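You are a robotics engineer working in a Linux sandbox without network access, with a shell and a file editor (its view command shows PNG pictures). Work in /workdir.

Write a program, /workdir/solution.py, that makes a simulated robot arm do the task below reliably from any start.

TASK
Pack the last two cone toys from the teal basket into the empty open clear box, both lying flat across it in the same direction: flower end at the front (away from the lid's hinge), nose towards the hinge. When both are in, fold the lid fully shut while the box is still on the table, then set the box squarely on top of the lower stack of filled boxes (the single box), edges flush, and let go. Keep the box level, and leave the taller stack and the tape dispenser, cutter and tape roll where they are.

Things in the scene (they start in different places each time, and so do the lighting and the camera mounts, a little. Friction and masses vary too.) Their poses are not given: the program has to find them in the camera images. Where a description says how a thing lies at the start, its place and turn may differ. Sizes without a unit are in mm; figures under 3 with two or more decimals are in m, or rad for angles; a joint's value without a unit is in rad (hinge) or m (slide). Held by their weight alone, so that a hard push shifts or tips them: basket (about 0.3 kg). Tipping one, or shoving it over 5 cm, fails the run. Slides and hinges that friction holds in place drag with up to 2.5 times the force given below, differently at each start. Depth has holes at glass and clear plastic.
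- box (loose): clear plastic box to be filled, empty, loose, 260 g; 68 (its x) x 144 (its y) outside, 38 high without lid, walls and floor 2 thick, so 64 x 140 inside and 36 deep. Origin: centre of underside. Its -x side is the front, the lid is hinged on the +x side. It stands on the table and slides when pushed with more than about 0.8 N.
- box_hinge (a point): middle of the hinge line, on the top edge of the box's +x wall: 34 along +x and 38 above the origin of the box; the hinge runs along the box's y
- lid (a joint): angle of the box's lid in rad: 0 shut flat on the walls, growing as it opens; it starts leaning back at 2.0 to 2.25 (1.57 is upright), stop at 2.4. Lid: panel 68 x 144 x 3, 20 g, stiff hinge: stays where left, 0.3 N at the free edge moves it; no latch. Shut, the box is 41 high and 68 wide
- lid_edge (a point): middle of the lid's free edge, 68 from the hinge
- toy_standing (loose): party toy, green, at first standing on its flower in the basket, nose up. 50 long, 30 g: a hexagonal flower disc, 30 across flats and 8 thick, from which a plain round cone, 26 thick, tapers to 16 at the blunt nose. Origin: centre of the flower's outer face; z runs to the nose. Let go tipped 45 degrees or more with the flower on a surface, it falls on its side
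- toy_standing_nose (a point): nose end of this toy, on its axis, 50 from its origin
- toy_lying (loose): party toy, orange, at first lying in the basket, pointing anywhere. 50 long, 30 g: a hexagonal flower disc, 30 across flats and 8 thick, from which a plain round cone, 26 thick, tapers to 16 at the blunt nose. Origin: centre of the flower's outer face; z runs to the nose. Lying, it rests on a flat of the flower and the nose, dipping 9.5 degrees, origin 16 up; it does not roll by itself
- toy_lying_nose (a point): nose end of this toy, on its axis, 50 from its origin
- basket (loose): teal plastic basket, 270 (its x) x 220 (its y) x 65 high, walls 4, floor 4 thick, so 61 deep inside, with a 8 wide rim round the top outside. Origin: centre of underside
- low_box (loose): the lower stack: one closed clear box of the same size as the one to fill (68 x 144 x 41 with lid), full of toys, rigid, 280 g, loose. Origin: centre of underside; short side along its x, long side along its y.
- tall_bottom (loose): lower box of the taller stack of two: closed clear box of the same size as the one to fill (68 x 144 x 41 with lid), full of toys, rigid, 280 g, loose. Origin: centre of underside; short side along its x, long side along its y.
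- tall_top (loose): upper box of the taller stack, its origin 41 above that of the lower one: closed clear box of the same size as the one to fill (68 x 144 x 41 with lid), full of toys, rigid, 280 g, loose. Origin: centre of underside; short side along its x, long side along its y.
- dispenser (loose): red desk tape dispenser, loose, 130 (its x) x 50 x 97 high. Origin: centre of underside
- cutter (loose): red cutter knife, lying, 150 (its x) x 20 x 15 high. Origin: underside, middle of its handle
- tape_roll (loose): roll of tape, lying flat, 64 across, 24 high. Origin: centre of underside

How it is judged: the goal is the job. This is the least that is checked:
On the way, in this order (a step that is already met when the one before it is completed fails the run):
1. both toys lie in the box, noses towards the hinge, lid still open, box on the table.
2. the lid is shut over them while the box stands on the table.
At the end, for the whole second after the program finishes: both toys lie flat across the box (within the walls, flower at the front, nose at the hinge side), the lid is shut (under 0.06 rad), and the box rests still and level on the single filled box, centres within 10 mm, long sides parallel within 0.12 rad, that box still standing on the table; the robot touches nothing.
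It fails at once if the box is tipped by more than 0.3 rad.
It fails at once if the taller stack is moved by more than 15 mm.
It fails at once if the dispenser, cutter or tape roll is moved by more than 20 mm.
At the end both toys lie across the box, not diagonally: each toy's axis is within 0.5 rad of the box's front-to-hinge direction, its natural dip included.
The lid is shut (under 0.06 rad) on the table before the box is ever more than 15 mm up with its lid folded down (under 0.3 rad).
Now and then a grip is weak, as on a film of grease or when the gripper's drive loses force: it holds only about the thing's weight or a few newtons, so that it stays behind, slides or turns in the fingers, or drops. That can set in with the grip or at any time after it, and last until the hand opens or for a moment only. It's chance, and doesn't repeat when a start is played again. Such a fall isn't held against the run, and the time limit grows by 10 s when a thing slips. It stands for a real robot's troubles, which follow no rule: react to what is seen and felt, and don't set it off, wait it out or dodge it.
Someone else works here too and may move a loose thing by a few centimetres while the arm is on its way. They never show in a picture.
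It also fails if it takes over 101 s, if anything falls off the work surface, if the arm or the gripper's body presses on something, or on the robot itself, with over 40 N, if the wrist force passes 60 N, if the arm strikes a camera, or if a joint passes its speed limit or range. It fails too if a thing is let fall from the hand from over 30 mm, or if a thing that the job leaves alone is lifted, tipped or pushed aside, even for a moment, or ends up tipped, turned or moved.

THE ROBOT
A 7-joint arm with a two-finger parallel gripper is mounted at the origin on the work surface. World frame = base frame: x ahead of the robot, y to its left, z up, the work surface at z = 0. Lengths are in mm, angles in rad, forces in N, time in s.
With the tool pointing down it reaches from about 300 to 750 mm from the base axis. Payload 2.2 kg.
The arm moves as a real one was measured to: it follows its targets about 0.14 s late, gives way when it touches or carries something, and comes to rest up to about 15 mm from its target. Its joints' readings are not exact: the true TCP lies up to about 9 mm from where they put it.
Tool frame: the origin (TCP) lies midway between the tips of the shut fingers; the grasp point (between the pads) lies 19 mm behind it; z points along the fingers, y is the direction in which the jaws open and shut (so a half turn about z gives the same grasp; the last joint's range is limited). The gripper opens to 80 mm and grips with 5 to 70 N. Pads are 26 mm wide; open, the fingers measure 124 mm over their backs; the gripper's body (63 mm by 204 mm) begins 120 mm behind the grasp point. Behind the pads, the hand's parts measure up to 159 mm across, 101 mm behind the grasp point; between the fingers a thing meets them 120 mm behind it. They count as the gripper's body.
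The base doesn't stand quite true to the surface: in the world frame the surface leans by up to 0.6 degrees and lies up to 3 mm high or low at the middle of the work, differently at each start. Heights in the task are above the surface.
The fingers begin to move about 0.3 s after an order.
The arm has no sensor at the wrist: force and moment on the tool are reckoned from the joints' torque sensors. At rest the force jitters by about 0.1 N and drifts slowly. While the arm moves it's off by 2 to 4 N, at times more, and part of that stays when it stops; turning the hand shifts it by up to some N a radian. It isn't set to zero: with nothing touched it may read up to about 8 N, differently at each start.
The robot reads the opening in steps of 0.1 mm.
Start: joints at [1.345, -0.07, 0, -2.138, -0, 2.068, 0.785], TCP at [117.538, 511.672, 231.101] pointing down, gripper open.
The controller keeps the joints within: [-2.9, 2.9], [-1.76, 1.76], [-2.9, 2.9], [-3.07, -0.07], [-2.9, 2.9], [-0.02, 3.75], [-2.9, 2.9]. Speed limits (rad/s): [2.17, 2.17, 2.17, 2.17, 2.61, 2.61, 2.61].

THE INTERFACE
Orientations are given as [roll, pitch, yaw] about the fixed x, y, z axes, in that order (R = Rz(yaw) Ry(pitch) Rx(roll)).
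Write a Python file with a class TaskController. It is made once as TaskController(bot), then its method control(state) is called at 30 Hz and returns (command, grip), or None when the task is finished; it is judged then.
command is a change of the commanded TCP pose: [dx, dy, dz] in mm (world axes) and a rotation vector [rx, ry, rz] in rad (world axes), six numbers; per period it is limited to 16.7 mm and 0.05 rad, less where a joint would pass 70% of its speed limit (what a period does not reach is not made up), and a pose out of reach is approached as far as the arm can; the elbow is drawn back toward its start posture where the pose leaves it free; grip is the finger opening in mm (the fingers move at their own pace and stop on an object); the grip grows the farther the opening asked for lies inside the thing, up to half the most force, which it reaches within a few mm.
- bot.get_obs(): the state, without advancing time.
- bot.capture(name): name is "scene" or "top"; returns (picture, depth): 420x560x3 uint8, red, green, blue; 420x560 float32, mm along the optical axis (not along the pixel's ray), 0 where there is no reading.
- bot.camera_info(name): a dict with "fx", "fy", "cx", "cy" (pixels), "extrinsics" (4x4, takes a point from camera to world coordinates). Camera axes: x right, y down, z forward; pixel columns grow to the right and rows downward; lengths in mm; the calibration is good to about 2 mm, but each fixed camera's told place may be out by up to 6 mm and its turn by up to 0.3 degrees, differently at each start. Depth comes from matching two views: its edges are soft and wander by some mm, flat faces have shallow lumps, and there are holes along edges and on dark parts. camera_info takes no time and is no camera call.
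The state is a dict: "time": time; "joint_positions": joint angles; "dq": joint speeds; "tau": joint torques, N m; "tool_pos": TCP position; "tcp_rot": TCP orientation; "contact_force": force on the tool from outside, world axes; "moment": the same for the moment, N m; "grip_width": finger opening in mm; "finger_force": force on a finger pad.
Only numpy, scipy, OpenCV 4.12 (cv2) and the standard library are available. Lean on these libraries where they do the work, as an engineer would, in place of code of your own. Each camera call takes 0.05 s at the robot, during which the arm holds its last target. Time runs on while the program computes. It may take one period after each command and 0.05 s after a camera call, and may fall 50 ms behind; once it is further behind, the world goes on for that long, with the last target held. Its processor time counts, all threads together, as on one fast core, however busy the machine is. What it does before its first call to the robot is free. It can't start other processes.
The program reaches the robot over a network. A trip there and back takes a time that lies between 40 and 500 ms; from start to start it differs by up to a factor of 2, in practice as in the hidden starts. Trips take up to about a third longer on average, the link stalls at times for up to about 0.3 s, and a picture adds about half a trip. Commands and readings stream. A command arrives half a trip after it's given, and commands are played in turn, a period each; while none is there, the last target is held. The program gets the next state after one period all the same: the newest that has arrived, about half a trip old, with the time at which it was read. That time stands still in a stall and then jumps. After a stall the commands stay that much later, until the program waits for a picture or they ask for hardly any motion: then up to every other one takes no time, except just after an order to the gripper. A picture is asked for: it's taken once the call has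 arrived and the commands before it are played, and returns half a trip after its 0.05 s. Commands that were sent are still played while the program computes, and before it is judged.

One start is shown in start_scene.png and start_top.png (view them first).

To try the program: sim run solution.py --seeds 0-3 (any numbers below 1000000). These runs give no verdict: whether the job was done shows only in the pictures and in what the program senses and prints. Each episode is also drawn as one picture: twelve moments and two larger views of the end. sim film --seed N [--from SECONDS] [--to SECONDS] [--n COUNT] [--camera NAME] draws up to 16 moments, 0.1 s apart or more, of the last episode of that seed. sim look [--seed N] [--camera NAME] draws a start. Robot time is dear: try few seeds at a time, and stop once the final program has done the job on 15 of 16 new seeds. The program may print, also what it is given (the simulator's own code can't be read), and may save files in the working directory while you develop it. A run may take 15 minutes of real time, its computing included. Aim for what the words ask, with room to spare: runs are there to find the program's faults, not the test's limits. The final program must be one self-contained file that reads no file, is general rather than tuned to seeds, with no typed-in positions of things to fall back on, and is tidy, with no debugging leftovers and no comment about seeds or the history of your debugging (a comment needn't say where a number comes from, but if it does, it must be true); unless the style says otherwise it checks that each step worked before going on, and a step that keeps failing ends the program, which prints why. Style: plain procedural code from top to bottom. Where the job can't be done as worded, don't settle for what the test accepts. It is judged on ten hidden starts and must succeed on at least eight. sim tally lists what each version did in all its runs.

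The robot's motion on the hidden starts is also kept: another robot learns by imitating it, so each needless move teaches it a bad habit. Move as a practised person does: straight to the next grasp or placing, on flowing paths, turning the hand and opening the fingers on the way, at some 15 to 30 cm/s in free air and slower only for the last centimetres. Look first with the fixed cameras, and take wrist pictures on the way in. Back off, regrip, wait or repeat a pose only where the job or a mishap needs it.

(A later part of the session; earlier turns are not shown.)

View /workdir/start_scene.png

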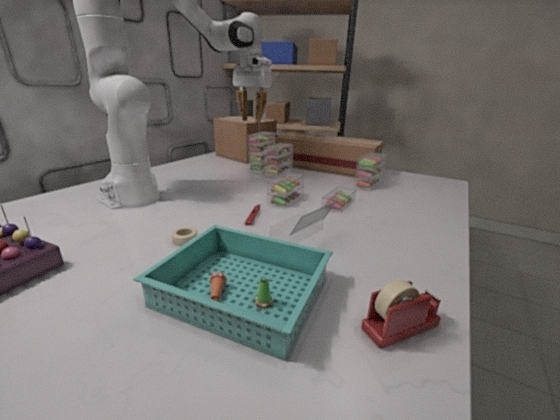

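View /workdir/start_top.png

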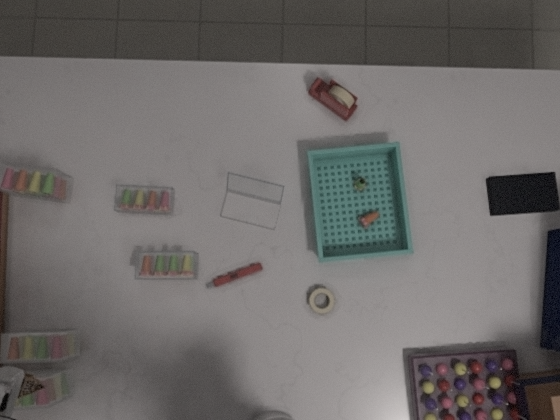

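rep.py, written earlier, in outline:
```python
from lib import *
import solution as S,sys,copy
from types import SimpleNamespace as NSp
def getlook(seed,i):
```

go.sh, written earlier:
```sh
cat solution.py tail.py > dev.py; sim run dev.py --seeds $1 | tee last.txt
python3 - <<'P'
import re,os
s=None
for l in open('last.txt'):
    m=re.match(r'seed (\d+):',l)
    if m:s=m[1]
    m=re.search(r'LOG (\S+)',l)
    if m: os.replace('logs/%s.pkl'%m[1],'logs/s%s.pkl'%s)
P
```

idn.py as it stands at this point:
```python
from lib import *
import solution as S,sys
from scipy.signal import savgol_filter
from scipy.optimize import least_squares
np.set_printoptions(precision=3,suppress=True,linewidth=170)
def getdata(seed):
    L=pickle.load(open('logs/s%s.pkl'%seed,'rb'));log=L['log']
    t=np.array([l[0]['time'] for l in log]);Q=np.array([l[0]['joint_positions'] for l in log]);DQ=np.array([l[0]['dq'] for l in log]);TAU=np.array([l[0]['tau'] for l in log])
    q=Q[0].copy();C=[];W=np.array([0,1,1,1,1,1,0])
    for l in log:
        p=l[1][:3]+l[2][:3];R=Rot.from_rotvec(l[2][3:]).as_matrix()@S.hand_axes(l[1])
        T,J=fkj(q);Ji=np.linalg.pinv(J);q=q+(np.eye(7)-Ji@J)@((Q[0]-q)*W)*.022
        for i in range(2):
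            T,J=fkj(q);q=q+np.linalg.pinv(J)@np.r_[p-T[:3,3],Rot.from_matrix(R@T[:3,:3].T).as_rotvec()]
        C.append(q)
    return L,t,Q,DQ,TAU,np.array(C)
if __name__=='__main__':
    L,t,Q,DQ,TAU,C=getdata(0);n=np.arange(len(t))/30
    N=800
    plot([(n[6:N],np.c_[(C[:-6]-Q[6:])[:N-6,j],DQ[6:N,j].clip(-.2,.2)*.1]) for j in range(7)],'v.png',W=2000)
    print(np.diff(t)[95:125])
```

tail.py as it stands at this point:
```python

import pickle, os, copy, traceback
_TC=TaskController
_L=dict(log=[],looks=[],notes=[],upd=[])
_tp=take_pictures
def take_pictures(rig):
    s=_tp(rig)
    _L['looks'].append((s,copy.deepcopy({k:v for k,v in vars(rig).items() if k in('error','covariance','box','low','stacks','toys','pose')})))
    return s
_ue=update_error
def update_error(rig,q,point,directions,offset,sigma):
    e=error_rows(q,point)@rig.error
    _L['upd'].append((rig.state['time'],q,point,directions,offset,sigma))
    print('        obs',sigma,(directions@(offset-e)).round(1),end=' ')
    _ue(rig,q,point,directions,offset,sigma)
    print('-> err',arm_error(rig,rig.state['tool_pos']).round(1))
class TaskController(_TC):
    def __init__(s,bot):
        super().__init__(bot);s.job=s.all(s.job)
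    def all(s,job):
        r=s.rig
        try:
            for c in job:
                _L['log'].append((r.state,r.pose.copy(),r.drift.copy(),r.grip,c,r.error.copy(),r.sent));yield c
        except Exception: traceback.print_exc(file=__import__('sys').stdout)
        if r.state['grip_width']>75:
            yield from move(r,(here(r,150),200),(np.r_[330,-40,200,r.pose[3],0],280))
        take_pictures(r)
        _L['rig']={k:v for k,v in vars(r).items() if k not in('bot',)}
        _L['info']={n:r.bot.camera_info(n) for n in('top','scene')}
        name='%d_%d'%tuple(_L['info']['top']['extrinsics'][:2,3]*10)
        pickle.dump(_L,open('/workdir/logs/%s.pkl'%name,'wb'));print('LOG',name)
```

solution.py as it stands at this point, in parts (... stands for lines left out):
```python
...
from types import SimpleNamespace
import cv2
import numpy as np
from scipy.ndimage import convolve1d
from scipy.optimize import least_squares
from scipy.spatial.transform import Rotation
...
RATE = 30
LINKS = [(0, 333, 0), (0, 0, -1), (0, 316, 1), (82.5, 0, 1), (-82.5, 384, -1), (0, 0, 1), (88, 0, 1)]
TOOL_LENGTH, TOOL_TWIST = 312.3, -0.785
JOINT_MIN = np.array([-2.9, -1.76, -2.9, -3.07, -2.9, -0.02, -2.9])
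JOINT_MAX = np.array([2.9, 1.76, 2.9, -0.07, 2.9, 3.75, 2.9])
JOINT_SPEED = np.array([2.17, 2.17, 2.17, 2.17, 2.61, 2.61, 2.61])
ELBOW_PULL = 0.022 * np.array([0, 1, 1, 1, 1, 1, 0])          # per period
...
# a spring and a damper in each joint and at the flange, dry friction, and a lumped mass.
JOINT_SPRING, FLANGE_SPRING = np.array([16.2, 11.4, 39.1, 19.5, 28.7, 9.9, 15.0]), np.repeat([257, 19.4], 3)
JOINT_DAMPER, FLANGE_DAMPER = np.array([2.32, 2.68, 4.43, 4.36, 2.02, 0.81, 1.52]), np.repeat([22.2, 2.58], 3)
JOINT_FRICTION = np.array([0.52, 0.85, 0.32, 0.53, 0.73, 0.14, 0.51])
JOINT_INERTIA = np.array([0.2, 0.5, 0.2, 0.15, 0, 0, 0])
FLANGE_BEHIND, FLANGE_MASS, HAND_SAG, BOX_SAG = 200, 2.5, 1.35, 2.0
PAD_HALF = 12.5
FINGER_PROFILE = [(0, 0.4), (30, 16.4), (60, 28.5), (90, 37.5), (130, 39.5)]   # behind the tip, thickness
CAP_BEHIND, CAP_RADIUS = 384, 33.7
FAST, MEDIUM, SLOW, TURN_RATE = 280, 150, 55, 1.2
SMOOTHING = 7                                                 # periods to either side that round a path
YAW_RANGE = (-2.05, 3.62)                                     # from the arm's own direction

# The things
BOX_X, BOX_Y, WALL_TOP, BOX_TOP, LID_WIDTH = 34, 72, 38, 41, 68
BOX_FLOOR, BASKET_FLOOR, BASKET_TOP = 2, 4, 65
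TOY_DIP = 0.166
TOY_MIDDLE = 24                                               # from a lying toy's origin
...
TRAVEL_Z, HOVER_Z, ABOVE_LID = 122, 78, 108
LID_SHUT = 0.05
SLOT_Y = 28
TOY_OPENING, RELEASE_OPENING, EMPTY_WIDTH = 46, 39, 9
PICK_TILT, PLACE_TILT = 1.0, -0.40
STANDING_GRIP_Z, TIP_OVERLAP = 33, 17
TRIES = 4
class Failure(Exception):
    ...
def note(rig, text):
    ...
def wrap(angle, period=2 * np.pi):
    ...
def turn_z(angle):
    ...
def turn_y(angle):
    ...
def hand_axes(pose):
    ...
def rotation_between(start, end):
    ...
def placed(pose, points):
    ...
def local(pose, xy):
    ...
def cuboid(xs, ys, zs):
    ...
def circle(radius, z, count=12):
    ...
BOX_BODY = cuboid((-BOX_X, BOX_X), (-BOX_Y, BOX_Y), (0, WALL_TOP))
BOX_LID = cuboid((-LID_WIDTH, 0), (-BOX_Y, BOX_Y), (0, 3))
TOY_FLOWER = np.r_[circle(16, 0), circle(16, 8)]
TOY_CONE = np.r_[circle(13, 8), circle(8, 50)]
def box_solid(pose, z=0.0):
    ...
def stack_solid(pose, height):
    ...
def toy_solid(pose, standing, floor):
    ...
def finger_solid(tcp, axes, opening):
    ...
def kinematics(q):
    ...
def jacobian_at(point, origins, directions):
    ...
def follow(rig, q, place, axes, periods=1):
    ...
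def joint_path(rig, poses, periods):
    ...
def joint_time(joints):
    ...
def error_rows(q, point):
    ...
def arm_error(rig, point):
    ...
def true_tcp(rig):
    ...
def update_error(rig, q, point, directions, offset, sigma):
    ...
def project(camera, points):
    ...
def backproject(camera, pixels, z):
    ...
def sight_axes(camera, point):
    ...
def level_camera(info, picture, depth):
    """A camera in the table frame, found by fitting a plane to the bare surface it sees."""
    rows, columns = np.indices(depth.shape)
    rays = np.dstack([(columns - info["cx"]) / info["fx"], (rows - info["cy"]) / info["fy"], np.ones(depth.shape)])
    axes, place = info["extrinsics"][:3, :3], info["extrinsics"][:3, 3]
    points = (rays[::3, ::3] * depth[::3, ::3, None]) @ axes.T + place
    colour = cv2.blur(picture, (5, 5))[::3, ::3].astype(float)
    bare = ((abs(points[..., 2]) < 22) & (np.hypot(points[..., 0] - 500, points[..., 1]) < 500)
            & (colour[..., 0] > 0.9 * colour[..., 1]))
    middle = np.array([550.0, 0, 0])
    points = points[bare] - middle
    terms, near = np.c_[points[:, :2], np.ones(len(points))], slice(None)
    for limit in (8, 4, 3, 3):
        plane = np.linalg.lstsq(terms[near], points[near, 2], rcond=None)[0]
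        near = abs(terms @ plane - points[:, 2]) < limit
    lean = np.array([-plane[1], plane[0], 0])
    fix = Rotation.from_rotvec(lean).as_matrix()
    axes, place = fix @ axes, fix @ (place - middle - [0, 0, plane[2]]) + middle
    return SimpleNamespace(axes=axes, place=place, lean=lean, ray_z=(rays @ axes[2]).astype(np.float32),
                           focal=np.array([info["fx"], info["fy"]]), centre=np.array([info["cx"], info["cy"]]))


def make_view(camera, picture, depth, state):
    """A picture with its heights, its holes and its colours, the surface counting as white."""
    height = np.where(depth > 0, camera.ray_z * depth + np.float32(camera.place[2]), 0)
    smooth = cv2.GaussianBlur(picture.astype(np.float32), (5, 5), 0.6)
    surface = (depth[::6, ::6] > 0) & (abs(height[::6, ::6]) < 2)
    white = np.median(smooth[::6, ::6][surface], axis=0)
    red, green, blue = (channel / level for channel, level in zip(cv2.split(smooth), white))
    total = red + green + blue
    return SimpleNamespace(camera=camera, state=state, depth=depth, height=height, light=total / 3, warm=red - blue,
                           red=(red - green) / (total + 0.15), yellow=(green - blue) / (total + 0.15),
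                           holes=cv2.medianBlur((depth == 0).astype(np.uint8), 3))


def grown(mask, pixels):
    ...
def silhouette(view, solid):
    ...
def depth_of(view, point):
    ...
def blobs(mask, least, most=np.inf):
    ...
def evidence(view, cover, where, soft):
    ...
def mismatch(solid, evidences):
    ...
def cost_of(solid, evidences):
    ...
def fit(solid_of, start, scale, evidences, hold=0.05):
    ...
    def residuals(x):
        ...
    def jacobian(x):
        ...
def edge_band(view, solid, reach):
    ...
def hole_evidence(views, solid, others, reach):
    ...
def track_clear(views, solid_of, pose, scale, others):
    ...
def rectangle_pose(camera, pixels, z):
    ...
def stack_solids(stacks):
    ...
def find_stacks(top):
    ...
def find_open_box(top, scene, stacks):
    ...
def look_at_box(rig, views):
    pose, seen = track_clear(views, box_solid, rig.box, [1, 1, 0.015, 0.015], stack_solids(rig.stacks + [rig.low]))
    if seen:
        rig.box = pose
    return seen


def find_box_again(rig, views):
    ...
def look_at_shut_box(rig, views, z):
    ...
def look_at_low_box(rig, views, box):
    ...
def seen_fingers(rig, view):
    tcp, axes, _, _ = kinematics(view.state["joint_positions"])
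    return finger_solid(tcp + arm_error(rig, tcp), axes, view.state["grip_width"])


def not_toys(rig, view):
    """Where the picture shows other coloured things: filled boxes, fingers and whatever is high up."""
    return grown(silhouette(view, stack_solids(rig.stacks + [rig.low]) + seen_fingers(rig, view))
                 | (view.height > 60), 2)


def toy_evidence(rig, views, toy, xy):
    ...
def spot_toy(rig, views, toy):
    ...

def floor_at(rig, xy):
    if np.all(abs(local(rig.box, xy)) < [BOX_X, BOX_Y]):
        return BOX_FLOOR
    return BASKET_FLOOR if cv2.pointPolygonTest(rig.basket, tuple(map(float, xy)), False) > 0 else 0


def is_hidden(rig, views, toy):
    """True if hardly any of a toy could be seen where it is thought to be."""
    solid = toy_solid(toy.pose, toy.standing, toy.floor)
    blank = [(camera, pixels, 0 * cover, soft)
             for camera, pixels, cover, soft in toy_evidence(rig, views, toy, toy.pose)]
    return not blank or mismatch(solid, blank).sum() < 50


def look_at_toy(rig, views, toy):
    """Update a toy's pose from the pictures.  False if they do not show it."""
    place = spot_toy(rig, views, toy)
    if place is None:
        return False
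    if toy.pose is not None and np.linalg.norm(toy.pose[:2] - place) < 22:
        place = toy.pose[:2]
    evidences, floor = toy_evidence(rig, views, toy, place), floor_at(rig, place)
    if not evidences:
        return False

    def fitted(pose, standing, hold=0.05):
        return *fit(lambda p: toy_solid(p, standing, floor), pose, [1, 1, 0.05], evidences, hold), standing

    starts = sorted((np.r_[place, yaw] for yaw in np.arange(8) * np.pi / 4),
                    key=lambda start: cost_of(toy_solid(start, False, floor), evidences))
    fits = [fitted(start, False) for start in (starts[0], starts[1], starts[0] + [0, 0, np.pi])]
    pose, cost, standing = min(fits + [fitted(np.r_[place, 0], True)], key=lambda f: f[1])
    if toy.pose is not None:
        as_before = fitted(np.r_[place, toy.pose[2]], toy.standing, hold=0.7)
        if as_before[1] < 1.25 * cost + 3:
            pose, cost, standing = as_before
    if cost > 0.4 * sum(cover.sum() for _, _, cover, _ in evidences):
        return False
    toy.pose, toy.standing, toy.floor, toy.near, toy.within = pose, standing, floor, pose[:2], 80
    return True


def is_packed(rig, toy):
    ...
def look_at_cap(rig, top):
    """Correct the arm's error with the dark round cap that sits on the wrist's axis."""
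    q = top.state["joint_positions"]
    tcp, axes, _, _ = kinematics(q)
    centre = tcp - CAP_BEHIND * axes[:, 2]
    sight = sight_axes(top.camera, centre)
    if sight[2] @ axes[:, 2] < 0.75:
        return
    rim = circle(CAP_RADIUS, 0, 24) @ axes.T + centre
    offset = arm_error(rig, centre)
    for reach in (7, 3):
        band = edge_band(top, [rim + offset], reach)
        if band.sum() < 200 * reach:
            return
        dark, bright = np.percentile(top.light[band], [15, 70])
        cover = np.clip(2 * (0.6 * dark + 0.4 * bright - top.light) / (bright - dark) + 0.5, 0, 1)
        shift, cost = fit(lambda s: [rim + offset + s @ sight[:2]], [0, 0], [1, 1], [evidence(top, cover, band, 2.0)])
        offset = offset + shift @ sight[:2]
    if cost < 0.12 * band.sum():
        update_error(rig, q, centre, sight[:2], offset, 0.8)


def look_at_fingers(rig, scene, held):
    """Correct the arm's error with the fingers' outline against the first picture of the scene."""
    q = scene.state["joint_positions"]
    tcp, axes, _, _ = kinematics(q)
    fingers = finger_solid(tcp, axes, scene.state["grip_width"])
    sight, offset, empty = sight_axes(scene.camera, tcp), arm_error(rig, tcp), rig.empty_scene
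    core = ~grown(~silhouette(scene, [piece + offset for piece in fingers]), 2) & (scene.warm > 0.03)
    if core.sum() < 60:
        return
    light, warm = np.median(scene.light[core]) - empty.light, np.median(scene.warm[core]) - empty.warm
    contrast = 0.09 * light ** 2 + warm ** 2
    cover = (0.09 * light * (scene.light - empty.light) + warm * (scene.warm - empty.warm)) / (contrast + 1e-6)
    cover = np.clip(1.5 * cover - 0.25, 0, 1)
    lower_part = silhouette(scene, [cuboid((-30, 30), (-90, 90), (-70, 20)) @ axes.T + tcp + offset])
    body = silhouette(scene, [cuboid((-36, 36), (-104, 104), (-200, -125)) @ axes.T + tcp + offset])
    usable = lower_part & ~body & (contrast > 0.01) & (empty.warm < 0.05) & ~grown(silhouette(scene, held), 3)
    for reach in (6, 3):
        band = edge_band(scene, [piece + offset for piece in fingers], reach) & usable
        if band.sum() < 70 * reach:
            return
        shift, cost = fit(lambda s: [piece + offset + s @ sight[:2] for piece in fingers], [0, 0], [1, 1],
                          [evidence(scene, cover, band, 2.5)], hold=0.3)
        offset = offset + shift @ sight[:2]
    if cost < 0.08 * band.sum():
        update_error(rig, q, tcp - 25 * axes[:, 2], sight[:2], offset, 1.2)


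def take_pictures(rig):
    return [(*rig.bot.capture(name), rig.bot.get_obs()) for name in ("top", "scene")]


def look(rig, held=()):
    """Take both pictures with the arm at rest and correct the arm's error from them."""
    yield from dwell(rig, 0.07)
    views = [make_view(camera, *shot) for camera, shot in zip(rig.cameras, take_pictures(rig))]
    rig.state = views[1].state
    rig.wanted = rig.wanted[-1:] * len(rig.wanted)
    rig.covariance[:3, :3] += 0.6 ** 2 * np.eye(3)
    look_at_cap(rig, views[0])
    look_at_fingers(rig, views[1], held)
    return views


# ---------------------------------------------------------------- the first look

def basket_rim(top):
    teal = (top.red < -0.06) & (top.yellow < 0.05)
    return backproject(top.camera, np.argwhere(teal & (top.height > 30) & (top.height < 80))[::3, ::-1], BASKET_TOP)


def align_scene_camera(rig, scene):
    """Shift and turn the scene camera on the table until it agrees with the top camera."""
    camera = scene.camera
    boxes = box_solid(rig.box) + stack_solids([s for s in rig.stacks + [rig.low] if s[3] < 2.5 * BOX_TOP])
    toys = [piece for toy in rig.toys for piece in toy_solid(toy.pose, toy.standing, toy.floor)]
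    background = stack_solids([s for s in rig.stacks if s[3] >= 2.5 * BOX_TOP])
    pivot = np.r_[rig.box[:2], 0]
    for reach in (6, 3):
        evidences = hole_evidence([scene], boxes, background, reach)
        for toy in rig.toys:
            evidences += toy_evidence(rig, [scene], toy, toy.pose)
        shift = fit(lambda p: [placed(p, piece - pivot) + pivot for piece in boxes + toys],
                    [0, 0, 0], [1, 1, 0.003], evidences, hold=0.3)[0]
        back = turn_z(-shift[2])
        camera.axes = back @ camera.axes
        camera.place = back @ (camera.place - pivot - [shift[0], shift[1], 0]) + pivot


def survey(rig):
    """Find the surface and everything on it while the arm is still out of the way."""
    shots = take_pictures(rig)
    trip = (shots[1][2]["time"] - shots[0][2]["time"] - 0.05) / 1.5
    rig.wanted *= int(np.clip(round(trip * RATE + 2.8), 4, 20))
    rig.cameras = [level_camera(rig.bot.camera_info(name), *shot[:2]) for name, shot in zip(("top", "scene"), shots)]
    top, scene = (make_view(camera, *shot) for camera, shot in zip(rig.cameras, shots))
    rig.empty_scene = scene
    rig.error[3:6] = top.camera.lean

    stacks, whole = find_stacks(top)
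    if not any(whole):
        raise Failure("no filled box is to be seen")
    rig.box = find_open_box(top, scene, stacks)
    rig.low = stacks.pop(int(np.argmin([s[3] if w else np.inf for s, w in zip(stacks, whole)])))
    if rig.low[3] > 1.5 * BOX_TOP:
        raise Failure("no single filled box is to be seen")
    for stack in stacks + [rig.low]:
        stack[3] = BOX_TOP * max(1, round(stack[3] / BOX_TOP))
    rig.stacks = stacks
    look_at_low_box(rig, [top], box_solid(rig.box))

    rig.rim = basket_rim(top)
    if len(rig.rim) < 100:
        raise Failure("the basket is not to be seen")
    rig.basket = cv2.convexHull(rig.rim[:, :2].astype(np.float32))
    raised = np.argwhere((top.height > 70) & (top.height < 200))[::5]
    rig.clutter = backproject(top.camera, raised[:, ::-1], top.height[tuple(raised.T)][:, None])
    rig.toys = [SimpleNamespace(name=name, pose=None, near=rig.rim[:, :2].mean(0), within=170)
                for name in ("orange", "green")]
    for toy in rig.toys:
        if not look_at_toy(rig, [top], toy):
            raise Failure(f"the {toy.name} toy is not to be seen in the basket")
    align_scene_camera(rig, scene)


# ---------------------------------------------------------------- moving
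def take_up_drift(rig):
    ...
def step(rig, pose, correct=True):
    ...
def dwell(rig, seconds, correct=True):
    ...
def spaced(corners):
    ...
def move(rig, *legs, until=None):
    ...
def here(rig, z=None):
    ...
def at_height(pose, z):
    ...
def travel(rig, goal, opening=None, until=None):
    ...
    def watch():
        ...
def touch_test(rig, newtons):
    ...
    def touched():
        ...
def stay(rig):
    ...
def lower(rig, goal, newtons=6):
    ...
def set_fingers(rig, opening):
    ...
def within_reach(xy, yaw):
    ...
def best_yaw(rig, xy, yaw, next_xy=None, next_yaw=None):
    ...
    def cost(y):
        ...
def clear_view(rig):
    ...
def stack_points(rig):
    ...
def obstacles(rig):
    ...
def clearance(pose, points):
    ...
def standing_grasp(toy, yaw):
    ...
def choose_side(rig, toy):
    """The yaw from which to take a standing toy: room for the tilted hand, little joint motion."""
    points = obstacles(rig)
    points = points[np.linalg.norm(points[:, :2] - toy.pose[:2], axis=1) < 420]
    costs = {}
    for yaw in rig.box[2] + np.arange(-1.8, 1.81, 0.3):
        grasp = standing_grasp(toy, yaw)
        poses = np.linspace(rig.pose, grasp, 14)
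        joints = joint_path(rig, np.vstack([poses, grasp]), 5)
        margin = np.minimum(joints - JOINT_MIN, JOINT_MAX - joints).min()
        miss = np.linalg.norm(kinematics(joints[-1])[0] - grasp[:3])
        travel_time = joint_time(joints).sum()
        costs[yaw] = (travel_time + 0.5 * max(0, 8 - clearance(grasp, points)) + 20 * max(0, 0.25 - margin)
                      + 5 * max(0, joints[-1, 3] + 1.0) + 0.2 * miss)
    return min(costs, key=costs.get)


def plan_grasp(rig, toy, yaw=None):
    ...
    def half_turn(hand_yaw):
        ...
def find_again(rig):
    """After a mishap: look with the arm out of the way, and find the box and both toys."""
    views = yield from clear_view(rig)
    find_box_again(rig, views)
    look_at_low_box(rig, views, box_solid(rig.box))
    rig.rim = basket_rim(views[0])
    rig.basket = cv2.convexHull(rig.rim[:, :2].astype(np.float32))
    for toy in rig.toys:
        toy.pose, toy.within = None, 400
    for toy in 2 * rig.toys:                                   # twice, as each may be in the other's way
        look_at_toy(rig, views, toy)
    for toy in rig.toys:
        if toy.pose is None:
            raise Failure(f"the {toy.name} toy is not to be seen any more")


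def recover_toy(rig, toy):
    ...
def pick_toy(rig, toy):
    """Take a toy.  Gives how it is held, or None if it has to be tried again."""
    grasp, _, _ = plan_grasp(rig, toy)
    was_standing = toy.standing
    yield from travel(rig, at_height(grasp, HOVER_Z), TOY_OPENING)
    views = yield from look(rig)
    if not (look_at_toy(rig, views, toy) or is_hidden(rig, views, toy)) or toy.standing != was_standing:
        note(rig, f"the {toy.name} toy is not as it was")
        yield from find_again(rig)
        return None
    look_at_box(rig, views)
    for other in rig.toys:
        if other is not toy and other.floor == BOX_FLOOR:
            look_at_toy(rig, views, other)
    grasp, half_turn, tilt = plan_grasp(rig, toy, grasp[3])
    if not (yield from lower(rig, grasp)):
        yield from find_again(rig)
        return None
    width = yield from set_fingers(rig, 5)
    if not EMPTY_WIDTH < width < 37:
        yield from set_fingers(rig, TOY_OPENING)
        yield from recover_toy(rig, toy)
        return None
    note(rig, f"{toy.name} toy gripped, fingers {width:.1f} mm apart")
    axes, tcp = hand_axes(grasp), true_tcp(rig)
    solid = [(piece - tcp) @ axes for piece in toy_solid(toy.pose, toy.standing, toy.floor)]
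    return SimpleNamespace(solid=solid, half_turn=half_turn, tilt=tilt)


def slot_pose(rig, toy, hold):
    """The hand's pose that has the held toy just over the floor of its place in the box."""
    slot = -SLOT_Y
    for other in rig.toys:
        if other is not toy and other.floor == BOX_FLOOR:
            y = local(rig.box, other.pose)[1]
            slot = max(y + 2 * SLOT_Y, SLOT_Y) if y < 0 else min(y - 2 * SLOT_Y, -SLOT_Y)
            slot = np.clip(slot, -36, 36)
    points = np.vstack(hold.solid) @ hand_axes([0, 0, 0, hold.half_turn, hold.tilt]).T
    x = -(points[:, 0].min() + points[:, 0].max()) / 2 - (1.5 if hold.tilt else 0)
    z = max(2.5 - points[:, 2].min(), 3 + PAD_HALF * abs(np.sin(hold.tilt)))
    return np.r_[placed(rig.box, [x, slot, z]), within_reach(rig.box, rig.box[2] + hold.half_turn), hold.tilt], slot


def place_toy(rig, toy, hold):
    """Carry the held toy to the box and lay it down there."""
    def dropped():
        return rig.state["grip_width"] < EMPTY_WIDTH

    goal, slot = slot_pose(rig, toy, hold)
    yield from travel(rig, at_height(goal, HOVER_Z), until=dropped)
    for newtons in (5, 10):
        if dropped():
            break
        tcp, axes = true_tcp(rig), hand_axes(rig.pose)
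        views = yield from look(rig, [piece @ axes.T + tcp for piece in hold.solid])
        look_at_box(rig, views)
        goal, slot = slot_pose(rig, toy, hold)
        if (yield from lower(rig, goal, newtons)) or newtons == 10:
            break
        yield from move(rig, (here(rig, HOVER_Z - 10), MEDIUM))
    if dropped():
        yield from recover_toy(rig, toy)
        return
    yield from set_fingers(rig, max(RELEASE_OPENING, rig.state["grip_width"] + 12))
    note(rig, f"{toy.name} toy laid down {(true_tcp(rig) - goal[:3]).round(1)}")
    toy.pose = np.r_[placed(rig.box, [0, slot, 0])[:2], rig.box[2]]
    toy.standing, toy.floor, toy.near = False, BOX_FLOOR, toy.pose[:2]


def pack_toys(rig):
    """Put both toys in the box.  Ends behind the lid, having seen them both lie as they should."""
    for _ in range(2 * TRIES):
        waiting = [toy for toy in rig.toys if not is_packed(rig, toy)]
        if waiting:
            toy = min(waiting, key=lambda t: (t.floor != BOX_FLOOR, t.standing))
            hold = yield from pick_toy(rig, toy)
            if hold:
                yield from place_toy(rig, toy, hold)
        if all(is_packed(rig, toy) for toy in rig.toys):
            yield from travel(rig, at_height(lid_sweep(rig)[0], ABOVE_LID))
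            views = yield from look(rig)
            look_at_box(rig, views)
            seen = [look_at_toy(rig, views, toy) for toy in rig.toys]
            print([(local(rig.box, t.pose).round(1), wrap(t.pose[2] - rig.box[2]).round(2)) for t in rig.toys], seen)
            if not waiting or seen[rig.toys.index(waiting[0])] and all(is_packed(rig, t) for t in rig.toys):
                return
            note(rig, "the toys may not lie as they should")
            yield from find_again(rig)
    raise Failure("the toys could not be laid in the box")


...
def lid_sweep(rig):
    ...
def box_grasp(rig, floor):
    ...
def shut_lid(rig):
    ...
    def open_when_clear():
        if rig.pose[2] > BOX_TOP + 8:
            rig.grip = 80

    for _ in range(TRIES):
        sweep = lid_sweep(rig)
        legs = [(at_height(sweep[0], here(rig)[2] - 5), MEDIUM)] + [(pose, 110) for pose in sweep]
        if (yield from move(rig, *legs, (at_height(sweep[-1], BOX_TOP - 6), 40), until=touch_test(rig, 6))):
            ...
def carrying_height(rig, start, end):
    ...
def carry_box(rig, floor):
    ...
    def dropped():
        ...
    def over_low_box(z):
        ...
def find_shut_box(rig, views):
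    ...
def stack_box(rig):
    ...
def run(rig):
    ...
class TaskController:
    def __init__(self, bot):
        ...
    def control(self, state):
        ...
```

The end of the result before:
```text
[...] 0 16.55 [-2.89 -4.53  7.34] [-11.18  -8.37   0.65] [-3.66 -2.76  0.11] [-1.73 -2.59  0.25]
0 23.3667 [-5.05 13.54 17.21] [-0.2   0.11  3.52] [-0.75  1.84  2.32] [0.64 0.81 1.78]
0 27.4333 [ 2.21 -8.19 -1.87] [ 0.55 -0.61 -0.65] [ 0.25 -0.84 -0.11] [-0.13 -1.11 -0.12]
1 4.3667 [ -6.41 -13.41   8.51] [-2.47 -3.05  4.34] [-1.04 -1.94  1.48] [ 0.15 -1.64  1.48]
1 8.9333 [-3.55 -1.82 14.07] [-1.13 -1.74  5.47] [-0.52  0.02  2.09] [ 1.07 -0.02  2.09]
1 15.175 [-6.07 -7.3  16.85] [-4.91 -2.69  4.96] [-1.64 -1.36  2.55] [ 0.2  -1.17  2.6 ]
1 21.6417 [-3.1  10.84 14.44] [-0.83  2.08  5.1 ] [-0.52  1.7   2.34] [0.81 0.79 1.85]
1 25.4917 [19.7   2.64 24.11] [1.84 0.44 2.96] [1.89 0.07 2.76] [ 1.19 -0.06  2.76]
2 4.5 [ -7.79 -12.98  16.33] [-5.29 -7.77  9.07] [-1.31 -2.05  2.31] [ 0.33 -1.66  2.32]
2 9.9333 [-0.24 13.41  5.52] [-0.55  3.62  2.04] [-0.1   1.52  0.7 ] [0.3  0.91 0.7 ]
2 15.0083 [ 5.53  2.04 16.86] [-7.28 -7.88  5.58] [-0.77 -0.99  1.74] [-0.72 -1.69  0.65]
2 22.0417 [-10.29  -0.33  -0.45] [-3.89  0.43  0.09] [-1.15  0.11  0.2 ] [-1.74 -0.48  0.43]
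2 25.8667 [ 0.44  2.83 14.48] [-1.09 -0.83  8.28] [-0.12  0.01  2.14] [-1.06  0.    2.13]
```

```bash
cd /workdir; cat > edlib.py <<'E'
class Ed:
    def __init__(s): s.s=open('solution.py').read()
    def between(s,a,b,new):
        i=s.s.index(a);j=s.s.index(b,i);s.s=s.s[:i]+new+s.s[j:]
    def rep(s,a,b):
        assert a in s.s,a
        s.s=s.s.replace(a,b)
    def save(s): open('solution.py','w').write(s.s)
E
cat > ed3.py <<'E'
from edlib import *
e=Ed();rep=e.rep;between=e.between
rep('''    return SimpleNamespace(camera=camera, state=state, depth=depth, height=height, light=total / 3, warm=red - blue,
''','''    return SimpleNamespace(camera=camera, depth=depth, height=height, light=total / 3, warm=red - blue,
                           joints=state["joint_positions"] - PICTURE_AGE * state["dq"], opening=state["grip_width"],
''')
rep("CAP_BEHIND, CAP_RADIUS = 384, 33.7\n","CAP_BEHIND, CAP_RADIUS = 384, 33.7\nPICTURE_AGE = 0.05                                            # when the state after it was read\n")
rep('view.state["joint_positions"]','view.joints');rep('view.state["grip_width"]','view.opening')
rep('top.state["joint_positions"]','top.joints');rep('scene.state["joint_positions"]','scene.joints');rep('scene.state["grip_width"]','scene.opening')
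between("def look(rig","# ---------------------------------------------------------------- the first look",'''def catch_up(rig):
    """Bring the model of the controller back in step with the resting arm."""
    state = rig.state
    rig.wanted = rig.wanted[-1:] * len(rig.wanted)
    rig.joints = follow(rig, state["joint_positions"], *rig.wanted[-1], periods=0)
    axes = Rotation.from_euler("xyz", state["tcp_rot"]).as_matrix()
    gap = np.r_[rig.pose[:3] - state["tool_pos"], rotation_between(axes, hand_axes(rig.pose))]
    if np.linalg.norm(gap[:3]) > 15 or np.linalg.norm(gap[3:]) > 0.08:
        note(rig, "the arm fell short of its pose")
        rig.sent, rig.drift = (state["tool_pos"].copy(), axes), np.zeros(6)
        for _ in range(5):
            rig.joints = follow(rig, rig.joints, rig.pose[:3], hand_axes(rig.pose), periods=0)
        yield from dwell(rig, 0.8, correct=False)


def look(rig, held=()):
    """Take both pictures with the arm at rest and correct the arm's error from them."""
    yield from dwell(rig, 0.1)
    shots = take_pictures(rig)
    views = [make_view(camera, *shot) for camera, shot in zip(rig.cameras, shots)]
    rig.state = shots[-1][2]
    rig.covariance[:3, :3] += 0.6 ** 2 * np.eye(3)
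    look_at_cap(rig, views[0])
    look_at_fingers(rig, views[1], held)
    yield from catch_up(rig)
    return views


''')
rep("round(trip * RATE + 2.8), 4, 20","round(trip * RATE + 2.2), 3, 20")
rep('''    """Where the picture shows other coloured things: filled boxes, fingers and whatever is high up."""
    return grown(silhouette(view, stack_solids(rig.stacks + [rig.low]) + seen_fingers(rig, view))
                 | (view.height > 60), 2)''','''    """Where the picture shows other coloured things: boxes, tools, fingers and whatever is high up."""
    return grown(silhouette(view, stack_solids(rig.stacks + [rig.low]) + seen_fingers(rig, view))
                 | view.camera.coloured | (view.height > 60), 2)''')
rep("ray_z=(rays @ axes[2]).astype(np.float32),","ray_z=(rays @ axes[2]).astype(np.float32),\n                           coloured=np.zeros(depth.shape, bool),")
rep('''    align_scene_camera(rig, scene)
''','''    align_scene_camera(rig, scene)
    basket = [np.c_[np.repeat(rig.basket[:, 0], 2, axis=0), np.tile([0, BASKET_TOP], len(rig.basket))]]
    for view in (top, scene):
        view.camera.coloured = (np.maximum(view.red, view.yellow) > 0.03) & ~silhouette(view, basket)
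''')
rep('''    if seen:
        rig.box = pose
    return seen''','''    if seen:
        for toy in rig.toys:
            if toy.pose is not None and toy.floor == BOX_FLOOR:
                toy.near = placed(pose, [*local(rig.box, toy.pose), 0])[:2]
                toy.pose = np.r_[toy.near, toy.pose[2] + pose[2] - rig.box[2]]
        rig.box = pose
    return seen''')
between("def is_hidden","def look_at_toy",'''def is_hidden(rig, views, toy):
    """True if no camera could see half of a toy where it is thought to be."""
    solid = toy_solid(toy.pose, toy.standing, toy.floor)
    for view in views:
        outline = silhouette(view, solid)
        for _, pixels, _, _ in toy_evidence(rig, [view], toy, toy.pose):
            if outline[tuple(pixels.astype(int).T[::-1])].sum() > 0.5 * outline.sum():
                return False
    return True


''')
rep("if other is not toy and other.floor == BOX_FLOOR:\n            look_at_toy(rig, views, other)","if other is not toy and other.floor == BOX_FLOOR and not is_hidden(rig, views, other):\n            other.checked = look_at_toy(rig, views, other)")
rep("toy.standing, toy.floor, toy.near = False, BOX_FLOOR, toy.pose[:2]","toy.standing, toy.floor, toy.near, toy.checked = False, BOX_FLOOR, toy.pose[:2], False")
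rep('''    for toy in 2 * rig.toys:                                   # twice, as each may be in the other's way
        look_at_toy(rig, views, toy)
''','''    for toy in 2 * rig.toys:                                   # twice, as each may be in the other's way
        toy.checked = look_at_toy(rig, views, toy)
''')
rep("SimpleNamespace(name=name, pose=None, near","SimpleNamespace(name=name, pose=None, checked=False, near")
between("            seen = [look_at_toy","            note(rig, \"the toys may",'''            for toy in rig.toys:
                if waiting and not is_hidden(rig, views, toy):
                    toy.checked = look_at_toy(rig, views, toy)
            print([(local(rig.box, t.pose).round(1), float(wrap(t.pose[2] - rig.box[2]).round(2)), t.checked) for t in rig.toys])
            if all(toy.checked and is_packed(rig, toy) for toy in rig.toys):
                return
''')
between("        poses = np.linspace(rig.pose, grasp, 14)","    return min(costs",'''        joints = joint_path(rig, np.r_[np.linspace(rig.pose, grasp, 12), [grasp] * 7], 10)
        margin = np.minimum(joints - JOINT_MIN, JOINT_MAX - joints).min()
        stretch = max(0, joints[-1, 3] + 1.0) + max(0, joints[:, 5].max() - 3.0)     # a straight elbow or wrist
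        miss = np.linalg.norm(kinematics(joints[-1])[0] - grasp[:3])
        costs[yaw] = (joint_time(joints).sum() + 0.5 * max(0, 8 - clearance(grasp, points))
                      + 20 * max(0, 0.25 - margin) + 5 * stretch + 0.2 * miss)
''')
rep('''[(pose, 110) for pose in sweep]''','''list(zip(sweep, np.linspace(150, 55, len(sweep))))''')
rep("BOX_TOP - 6), 40)","BOX_TOP - 5), 30)")
e.save()
E
python3 ed3.py
sed -i "s/_L\['looks'\].append((s,/_L['looks'].append(([(p,d.astype('f2') if 0 else d,st) for p,d,st in s],/; s/pickle.dump(_L,open(\(.*\),'wb'));/import gzip;f=gzip.open(\1,'wb',1);_L['looks']=[([(p,(d*16).astype('u2'),st) for p,d,st in s],r) for s,r in _L['looks'][:24]];pickle.dump(_L,f);f.close();/" tail.py
cat >> lib.py <<'E'
import gzip
def loadlog(seed):
    f='logs/s%s.pkl'%seed
    try: L=pickle.load(gzip.open(f))
    except gzip.BadGzipFile: return pickle.load(open(f,'rb'))
    L['looks']=[([(p,d.astype('f4')/16,st) for p,d,st in s],r) for s,r in L['looks']];return L
E
sed -i "s/pickle.load(open('logs\/s%s.pkl'%\([a-z.]*\(\[1\]\)\?\),'rb'))/loadlog(\1)/" rep.py show.py idn.py
cat > cal.py <<'E'
from rep import *
from multiprocessing import get_context
def gather(seed):
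    L=loadlog(seed);rig=NSp(**L['rig']);obs=[]
    for i,(s,r) in enumerate(L['looks'][1:-1],1):
        rig.error=L['looks'][i+1][1]['error'];views=[S.make_view(c,*x) for c,x in zip(rig.cameras,s)]
        held=[]
        w=s[1][2]['grip_width'];tcp,ax,_,_=S.kinematics(views[1].joints);tcp=tcp+S.error_rows(views[1].joints,tcp)@rig.error
        if w<36: held=[S.cuboid((-30,30),(-15,15),(-28,8))@ax.T+tcp]
        if 60<w<70: continue
        rig.state=s[1][2]
        for k in (0,1):
            S.update_error=lambda rig,q,p,d,o,sg:obs.append((k,i,q,s[k][2]['dq'],p,d,o,sg))
            S.look_at_cap(rig,views[0]) if k==0 else S.look_at_fingers(rig,views[1],held)
    log=L['log'];z=[l[0] for l in log if l[3]<50 and l[3]>30 and l[0]['finger_force']>.5 and 33<l[0]['tool_pos'][2]<52 and l[0]['time']>25 and l[0]['grip_width']>30]
    z=min(z,key=lambda s:s['tool_pos'][2]) if z else None
    return obs,z,rig.cameras[0].lean
D=get_context('fork').Pool(4).map(gather,sys.argv[1:])
# unknown constants: age, cap height, finger tip offset, touch offset
n=len(D);rows=[];rhs=[];tags=[]
for j,(obs,z,lean) in enumerate(D):
    def row(a,c):
        r=np.zeros((len(a),13*n+4));r[:,13*j:13*j+13]=a;r[:,-4:]=c;return r
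    sg=np.r_[5,5,3,[.003]*10];rows.append(row(np.diag(1/sg),0));rhs.append(np.r_[0,0,0,lean,[0]*7]/sg);tags+=[None]*13
    for k,i,q,dq,p,d,o,s in obs:
        R=S.error_rows(q,p);ax=S.kinematics(q)[1];c=np.c_[-R[:,6:]@dq,-ax[:,2]*(k==0),-ax[:,2]*(k==1),np.zeros(3)]
        rows.append(row(d@R,d@c)/s);rhs.append(d@o/s);tags+=[(j,i,k,0,s),(j,i,k,1,s)]
    if z is not None:
        rows.append(row(S.error_rows(z['joint_positions'],z['tool_pos'])[2:],[0,0,0,1])/.7);rhs.append([(40.5-z['tool_pos'][2])/.7]);tags+=[(j,99,2,0,.7)]
A=np.vstack(rows);b=np.concatenate(rhs);x=np.linalg.lstsq(A,b,rcond=None)[0];print('age,cap,finger,touch',x[-4:],np.sqrt(np.diag(np.linalg.pinv(A.T@A)))[-4:])
print(x[:-4].reshape(n,13)*np.r_[1,1,1,[1000]*10])
r=b-A@x
for k in (0,1,2):
  for i in range(1,9) if k<2 else [99]:
    v=[[round(rr*t[4],1) for rr,t in zip(r,tags) if t and t[1:4]==(i,k,c)] for c in (0,1)]
    if v[0]:print(k,i,np.array(v[0]),np.array(v[1]))
E
OMP_NUM_THREADS=1 python3 cal.py 0 1 2
```

```text
age,cap,finger,touch [ 0.05 -0.32  2.46 -0.39] [0.02 1.67 1.08 1.16]
[[ 5.78  3.4  -1.52 -2.78 -1.13  0.94  1.61  2.3   2.63 -4.58  4.49 -2.54 -0.  ]
 [-5.71  8.02  2.71 -0.78 -9.66  1.66  3.25  2.35  2.15 -3.28  2.66 -3.53  0.  ]
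 [ 3.46  1.41 -0.31 -6.12  5.09  1.39  1.67  0.05  1.38 -1.99  2.79 -2.1  -0.  ]]
0 1 [-0.1  0.3  0. ] [0.4 0.5 0.3]
0 2 [0.1 0.2 0.1] [-0.4 -0.3 -0.1]
0 5 [ 0.4 -0.1 -0.4] [0.5 0.  0.1]
0 6 [0.1 0.5 0.1] [-0.5 -0.1  0.1]
0 7 [-0.1] [-0.2]
0 8 [ 0.1 -0.3  0.7] [ 0.2 -0.3 -0.4]
1 1 [0.8 0.2 2.2] [-0.6  0.4 -0.8]
1 2 [-0.7 -0.3] [-3.5 -0.5]
1 3 [2.4 0.6] [0.6 1.3]
1 5 [-0.7 -0.8 -0.6] [ 1.2 -1.9  0.3]
1 6 [0.  0.8 0.2] [-0.6  0.5  0.3]
1 7 [-0.4] [0.4]
1 8 [-1.2  0.1 -0.9] [ 0.3 -0.1  0.2]
2 99 [ 0.6 -0.7  0.1] []
```

```bash
cd /workdir; python3 - <<'E'
from edlib import *
e=Ed();rep=e.rep
rep("PICTURE_AGE = 0.05 ","PICTURE_AGE = 0.09 ")
rep("[(0, 0.4), (30, 16.4), (60, 28.5), (90, 37.5), (130, 39.5)]","[(2, 0.4), (32, 16.4), (62, 28.5), (92, 37.5), (130, 39.5)]")
rep("offset, 1.2)","offset, 1.5)")
e.save()
E
bash go.sh 3-10 | grep -v " obs "
```

```text
seed 3: ran (44.84 s, 1.32 s of it while the program computed)
  peaks (forces smoothed over 0.04 s; joint_speed as a share of its limit): {'wrist_N': 11.52, 'joint_speed': 0.51}; upsets: ['box was moved 25 mm at 3.0 s']
  printed:
      7.5 s  orange toy gripped, fingers 20.0 mm apart
     12.2 s  orange toy laid down [-0.6 -1.2  0.3]
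     18.7 s  green toy gripped, fingers 17.9 mm apart
     25.4 s  green toy laid down [-0.3 -0.4  1.2]
    [(array([ -0.5, -28.2]), -0.0, True), (array([-1. , 29.1]), 0.0, True)]
     29.8 s  lid pressed at height 41.2
     32.3 s  lid at 0.007 rad
     34.2 s  box gripped, fingers 66.4 mm apart
    held 57.93393922355984 57.92214747688246 [-1.8 -1. ] -0.027 True
     38.5 s  met something 3.4 mm early
     40.6 s  box stacked 2.4 mm off centre and 0.030 rad askew
     40.6 s  done
    LOG 3616_23
seed 4: ran (41.55 s, 1.23 s of it while the program computed)
  peaks (forces smoothed over 0.04 s; joint_speed as a share of its limit): {'wrist_N': 8.05, 'joint_speed': 0.52}
  printed:
      7.2 s  orange toy gripped, fingers 20.5 mm apart
     11.5 s  orange toy laid down [ 0.7 -0.4  0.5]
     17.1 s  green toy gripped, fingers 18.5 mm apart
     22.8 s  green toy laid down [-0.5 -1.5  0.6]
    [(array([  3.7, -25.1]), -0.01, True), (array([ 2.2, 33.1]), -0.02, True)]
     27.0 s  lid pressed at height 43.1
     29.4 s  lid at -0.004 rad
     31.2 s  box gripped, fingers 66.2 mm apart
    held 56.93594563225405 60.50390577913146 [-2.8  0.5] -0.006 True
     35.0 s  met something 5.4 mm early
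     36.9 s  box stacked 2.1 mm off centre and -0.005 rad askew
     36.9 s  done
    LOG 3625_-34
seed 5: ran (42.18 s, 1.27 s of it while the program computed)
  peaks (forces smoothed over 0.04 s; joint_speed as a share of its limit): {'wrist_N': 9.17, 'joint_speed': 0.51}
  printed:
      6.8 s  orange toy gripped, fingers 20.5 mm apart
     11.8 s  orange toy laid down [-0.4 -0.2  0.6]
     17.2 s  green toy gripped, fingers 17.8 mm apart
     23.7 s  green toy laid down [ 0.1 -1.1 -1.2]
    [(array([ -0. , -23.8]), -0.01, True), (array([-1.5, 33.1]), 0.02, True)]
     28.0 s  lid pressed at height 42.0
     30.5 s  lid at -0.010 rad
     32.3 s  box gripped, fingers 66.2 mm apart
    held 58.62735021612927 59.32116826708082 [-2.4 -2.6] -0.011 True
     37.9 s  box stacked 1.4 mm off centre and 0.001 rad askew
     37.9 s  done
    LOG 3632_47
seed 6: ran (48.29 s, 1.04 s of it while the program computed)
  peaks (forces smoothed over 0.04 s; joint_speed as a share of its limit): {'wrist_N': 8.44, 'joint_speed': 0.5}
  printed:
      6.9 s  orange toy gripped, fingers 18.0 mm apart
     11.9 s  met something 27.6 mm early
     15.1 s  orange toy laid down [0.4 0.2 2.2]
     21.9 s  green toy gripped, fingers 18.3 mm apart
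     28.5 s  green toy laid down [0.8 0.3 0.2]
    [(array([ -2.5, -26.7]), 0.02, True), (array([-1.2, 31.1]), -0.03, True)]
     32.9 s  lid pressed at height 41.1
     35.5 s  lid at -0.004 rad
     37.3 s  box gripped, fingers 66.1 mm apart
    held 58.52744036376518 59.40403992518476 [-1.1 -1. ] -0.003 True
     41.6 s  met something 3.8 mm early
     43.8 s  box stacked 0.4 mm off centre and 0.003 rad askew
     43.8 s  done
    LOG 4004_-110
seed 7: ran (41.68 s, 1.17 s of it while the program computed)
  peaks (forces smoothed over 0.04 s; joint_speed as a share of its limit): {'wrist_N': 7.47, 'joint_speed': 0.5}
  printed:
      6.8 s  orange toy gripped, fingers 20.0 mm apart
     11.7 s  orange toy laid down [0.4 0.2 1.4]
     17.2 s  green toy gripped, fingers 16.9 mm apart
     23.5 s  green toy laid down [-0.7  0.1  0.2]
    [(array([  0.3, -26.5]), -0.01, True), (array([-0.8, 32. ]), 0.01, True)]
     27.8 s  lid pressed at height 40.0
     30.3 s  lid at 0.001 rad
     32.0 s  box gripped, fingers 66.2 mm apart
    held 59.22329814226572 59.42556004283036 [-1.4  2.2] -0.011 True
     37.3 s  box stacked 0.6 mm off centre and 0.008 rad askew
     37.3 s  done
    LOG 3433_-146
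seed 8: ran (50.57 s, 1.9 s of it while the program computed)
  peaks (forces smoothed over 0.04 s; joint_speed as a share of its limit): {'wrist_N': 8.69, 'joint_speed': 0.5}; upsets: ['box was moved 16 mm at 9.6 s']
  printed:
      7.7 s  orange toy gripped, fingers 19.8 mm apart
     13.0 s  orange toy laid down [ 0.6 -0.6  0.5]
     19.3 s  green toy gripped, fingers 18.7 mm apart
     25.7 s  green toy laid down [ 0.5  0.8 -0.4]
    [(array([  0.5, -28.1]), 0.0, True), (array([-8.1, 26.4]), 2.72, True)]
     27.8 s  the toys may not lie as they should
    [(array([  1.8, -28.3]), 0.0, True), (array([-0. , 24.5]), -0.17, True)]
     35.1 s  lid pressed at height 39.6
     37.7 s  lid at 0.005 rad
     39.6 s  box gripped, fingers 66.1 mm apart
    held 60.1147310554492 60.543012770178755 [-2.2  0.7] 0.006 True
     45.6 s  box stacked 0.9 mm off centre and -0.018 rad askew
     45.6 s  done
    LOG 3876_159
seed 9: ran (45.33 s, 1.27 s of it while the program computed)
  peaks (forces smoothed over 0.04 s; joint_speed as a share of its limit): {'wrist_N': 8.35, 'joint_speed': 0.52}; upsets: ['box was moved 22 mm at 3.1 s']
  printed:
      7.3 s  orange toy gripped, fingers 18.9 mm apart
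     13.1 s  orange toy laid down [ 0.3 -0.3  0.7]
     19.1 s  green toy gripped, fingers 18.3 mm apart
     24.6 s  green toy laid down [-0.7 -0.  -0.1]
    [(array([ -2.6, -27. ]), -0.02, True), (array([-4.9, 30.4]), -0.01, True)]
     28.8 s  lid pressed at height 41.3
     31.3 s  lid at 0.003 rad
     33.0 s  box gripped, fingers 66.2 mm apart
    held 55.23560811277696 55.65089032327303 [-3.  -0.3] -0.01 True
     40.6 s  box stacked 0.9 mm off centre and 0.017 rad askew
     40.6 s  done
    LOG 3725_112
seed 10: ran (43.23 s, 1.3 s of it while the program computed)
  peaks (forces smoothed over 0.04 s; joint_speed as a share of its limit): {'wrist_N': 6.74, 'joint_speed': 0.5}
  printed:
      7.3 s  orange toy gripped, fingers 20.6 mm apart
     12.2 s  orange toy laid down [ 0.3 -0.5  1.2]
     17.5 s  green toy gripped, fingers 17.0 mm apart
     24.0 s  green toy laid down [ 0.4 -0.4  1.2]
    [(array([  1.3, -24.1]), 0.01, True), (array([-2.9, 39.6]), 0.15, True)]
     28.3 s  lid pressed at height 41.4
     30.7 s  lid at -0.004 rad
     32.6 s  box gripped, fingers 66.1 mm apart
    held 60.067642788372304 60.554333386058076 [-5.1  0.4] -0.002 True
     38.4 s  box stacked 2.3 mm off centre and -0.007 rad askew
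     38.4 s  done
    LOG 3991_-70
seed 3 drawn, picture: /workdir/pics/film_26_3.png
seed 4 drawn, picture: /workdir/pics/film_26_4.png
seed 5 drawn, picture: /workdir/pics/film_26_5.png
seed 6 drawn, picture: /workdir/pics/film_26_6.png
seed 7 drawn, picture: /workdir/pics/film_26_7.png
seed 8 drawn, picture: /workdir/pics/film_26_8.png
seed 9 drawn, picture: /workdir/pics/film_26_9.png
seed 10 drawn, picture: /workdir/pics/film_26_10.png
8 run
```

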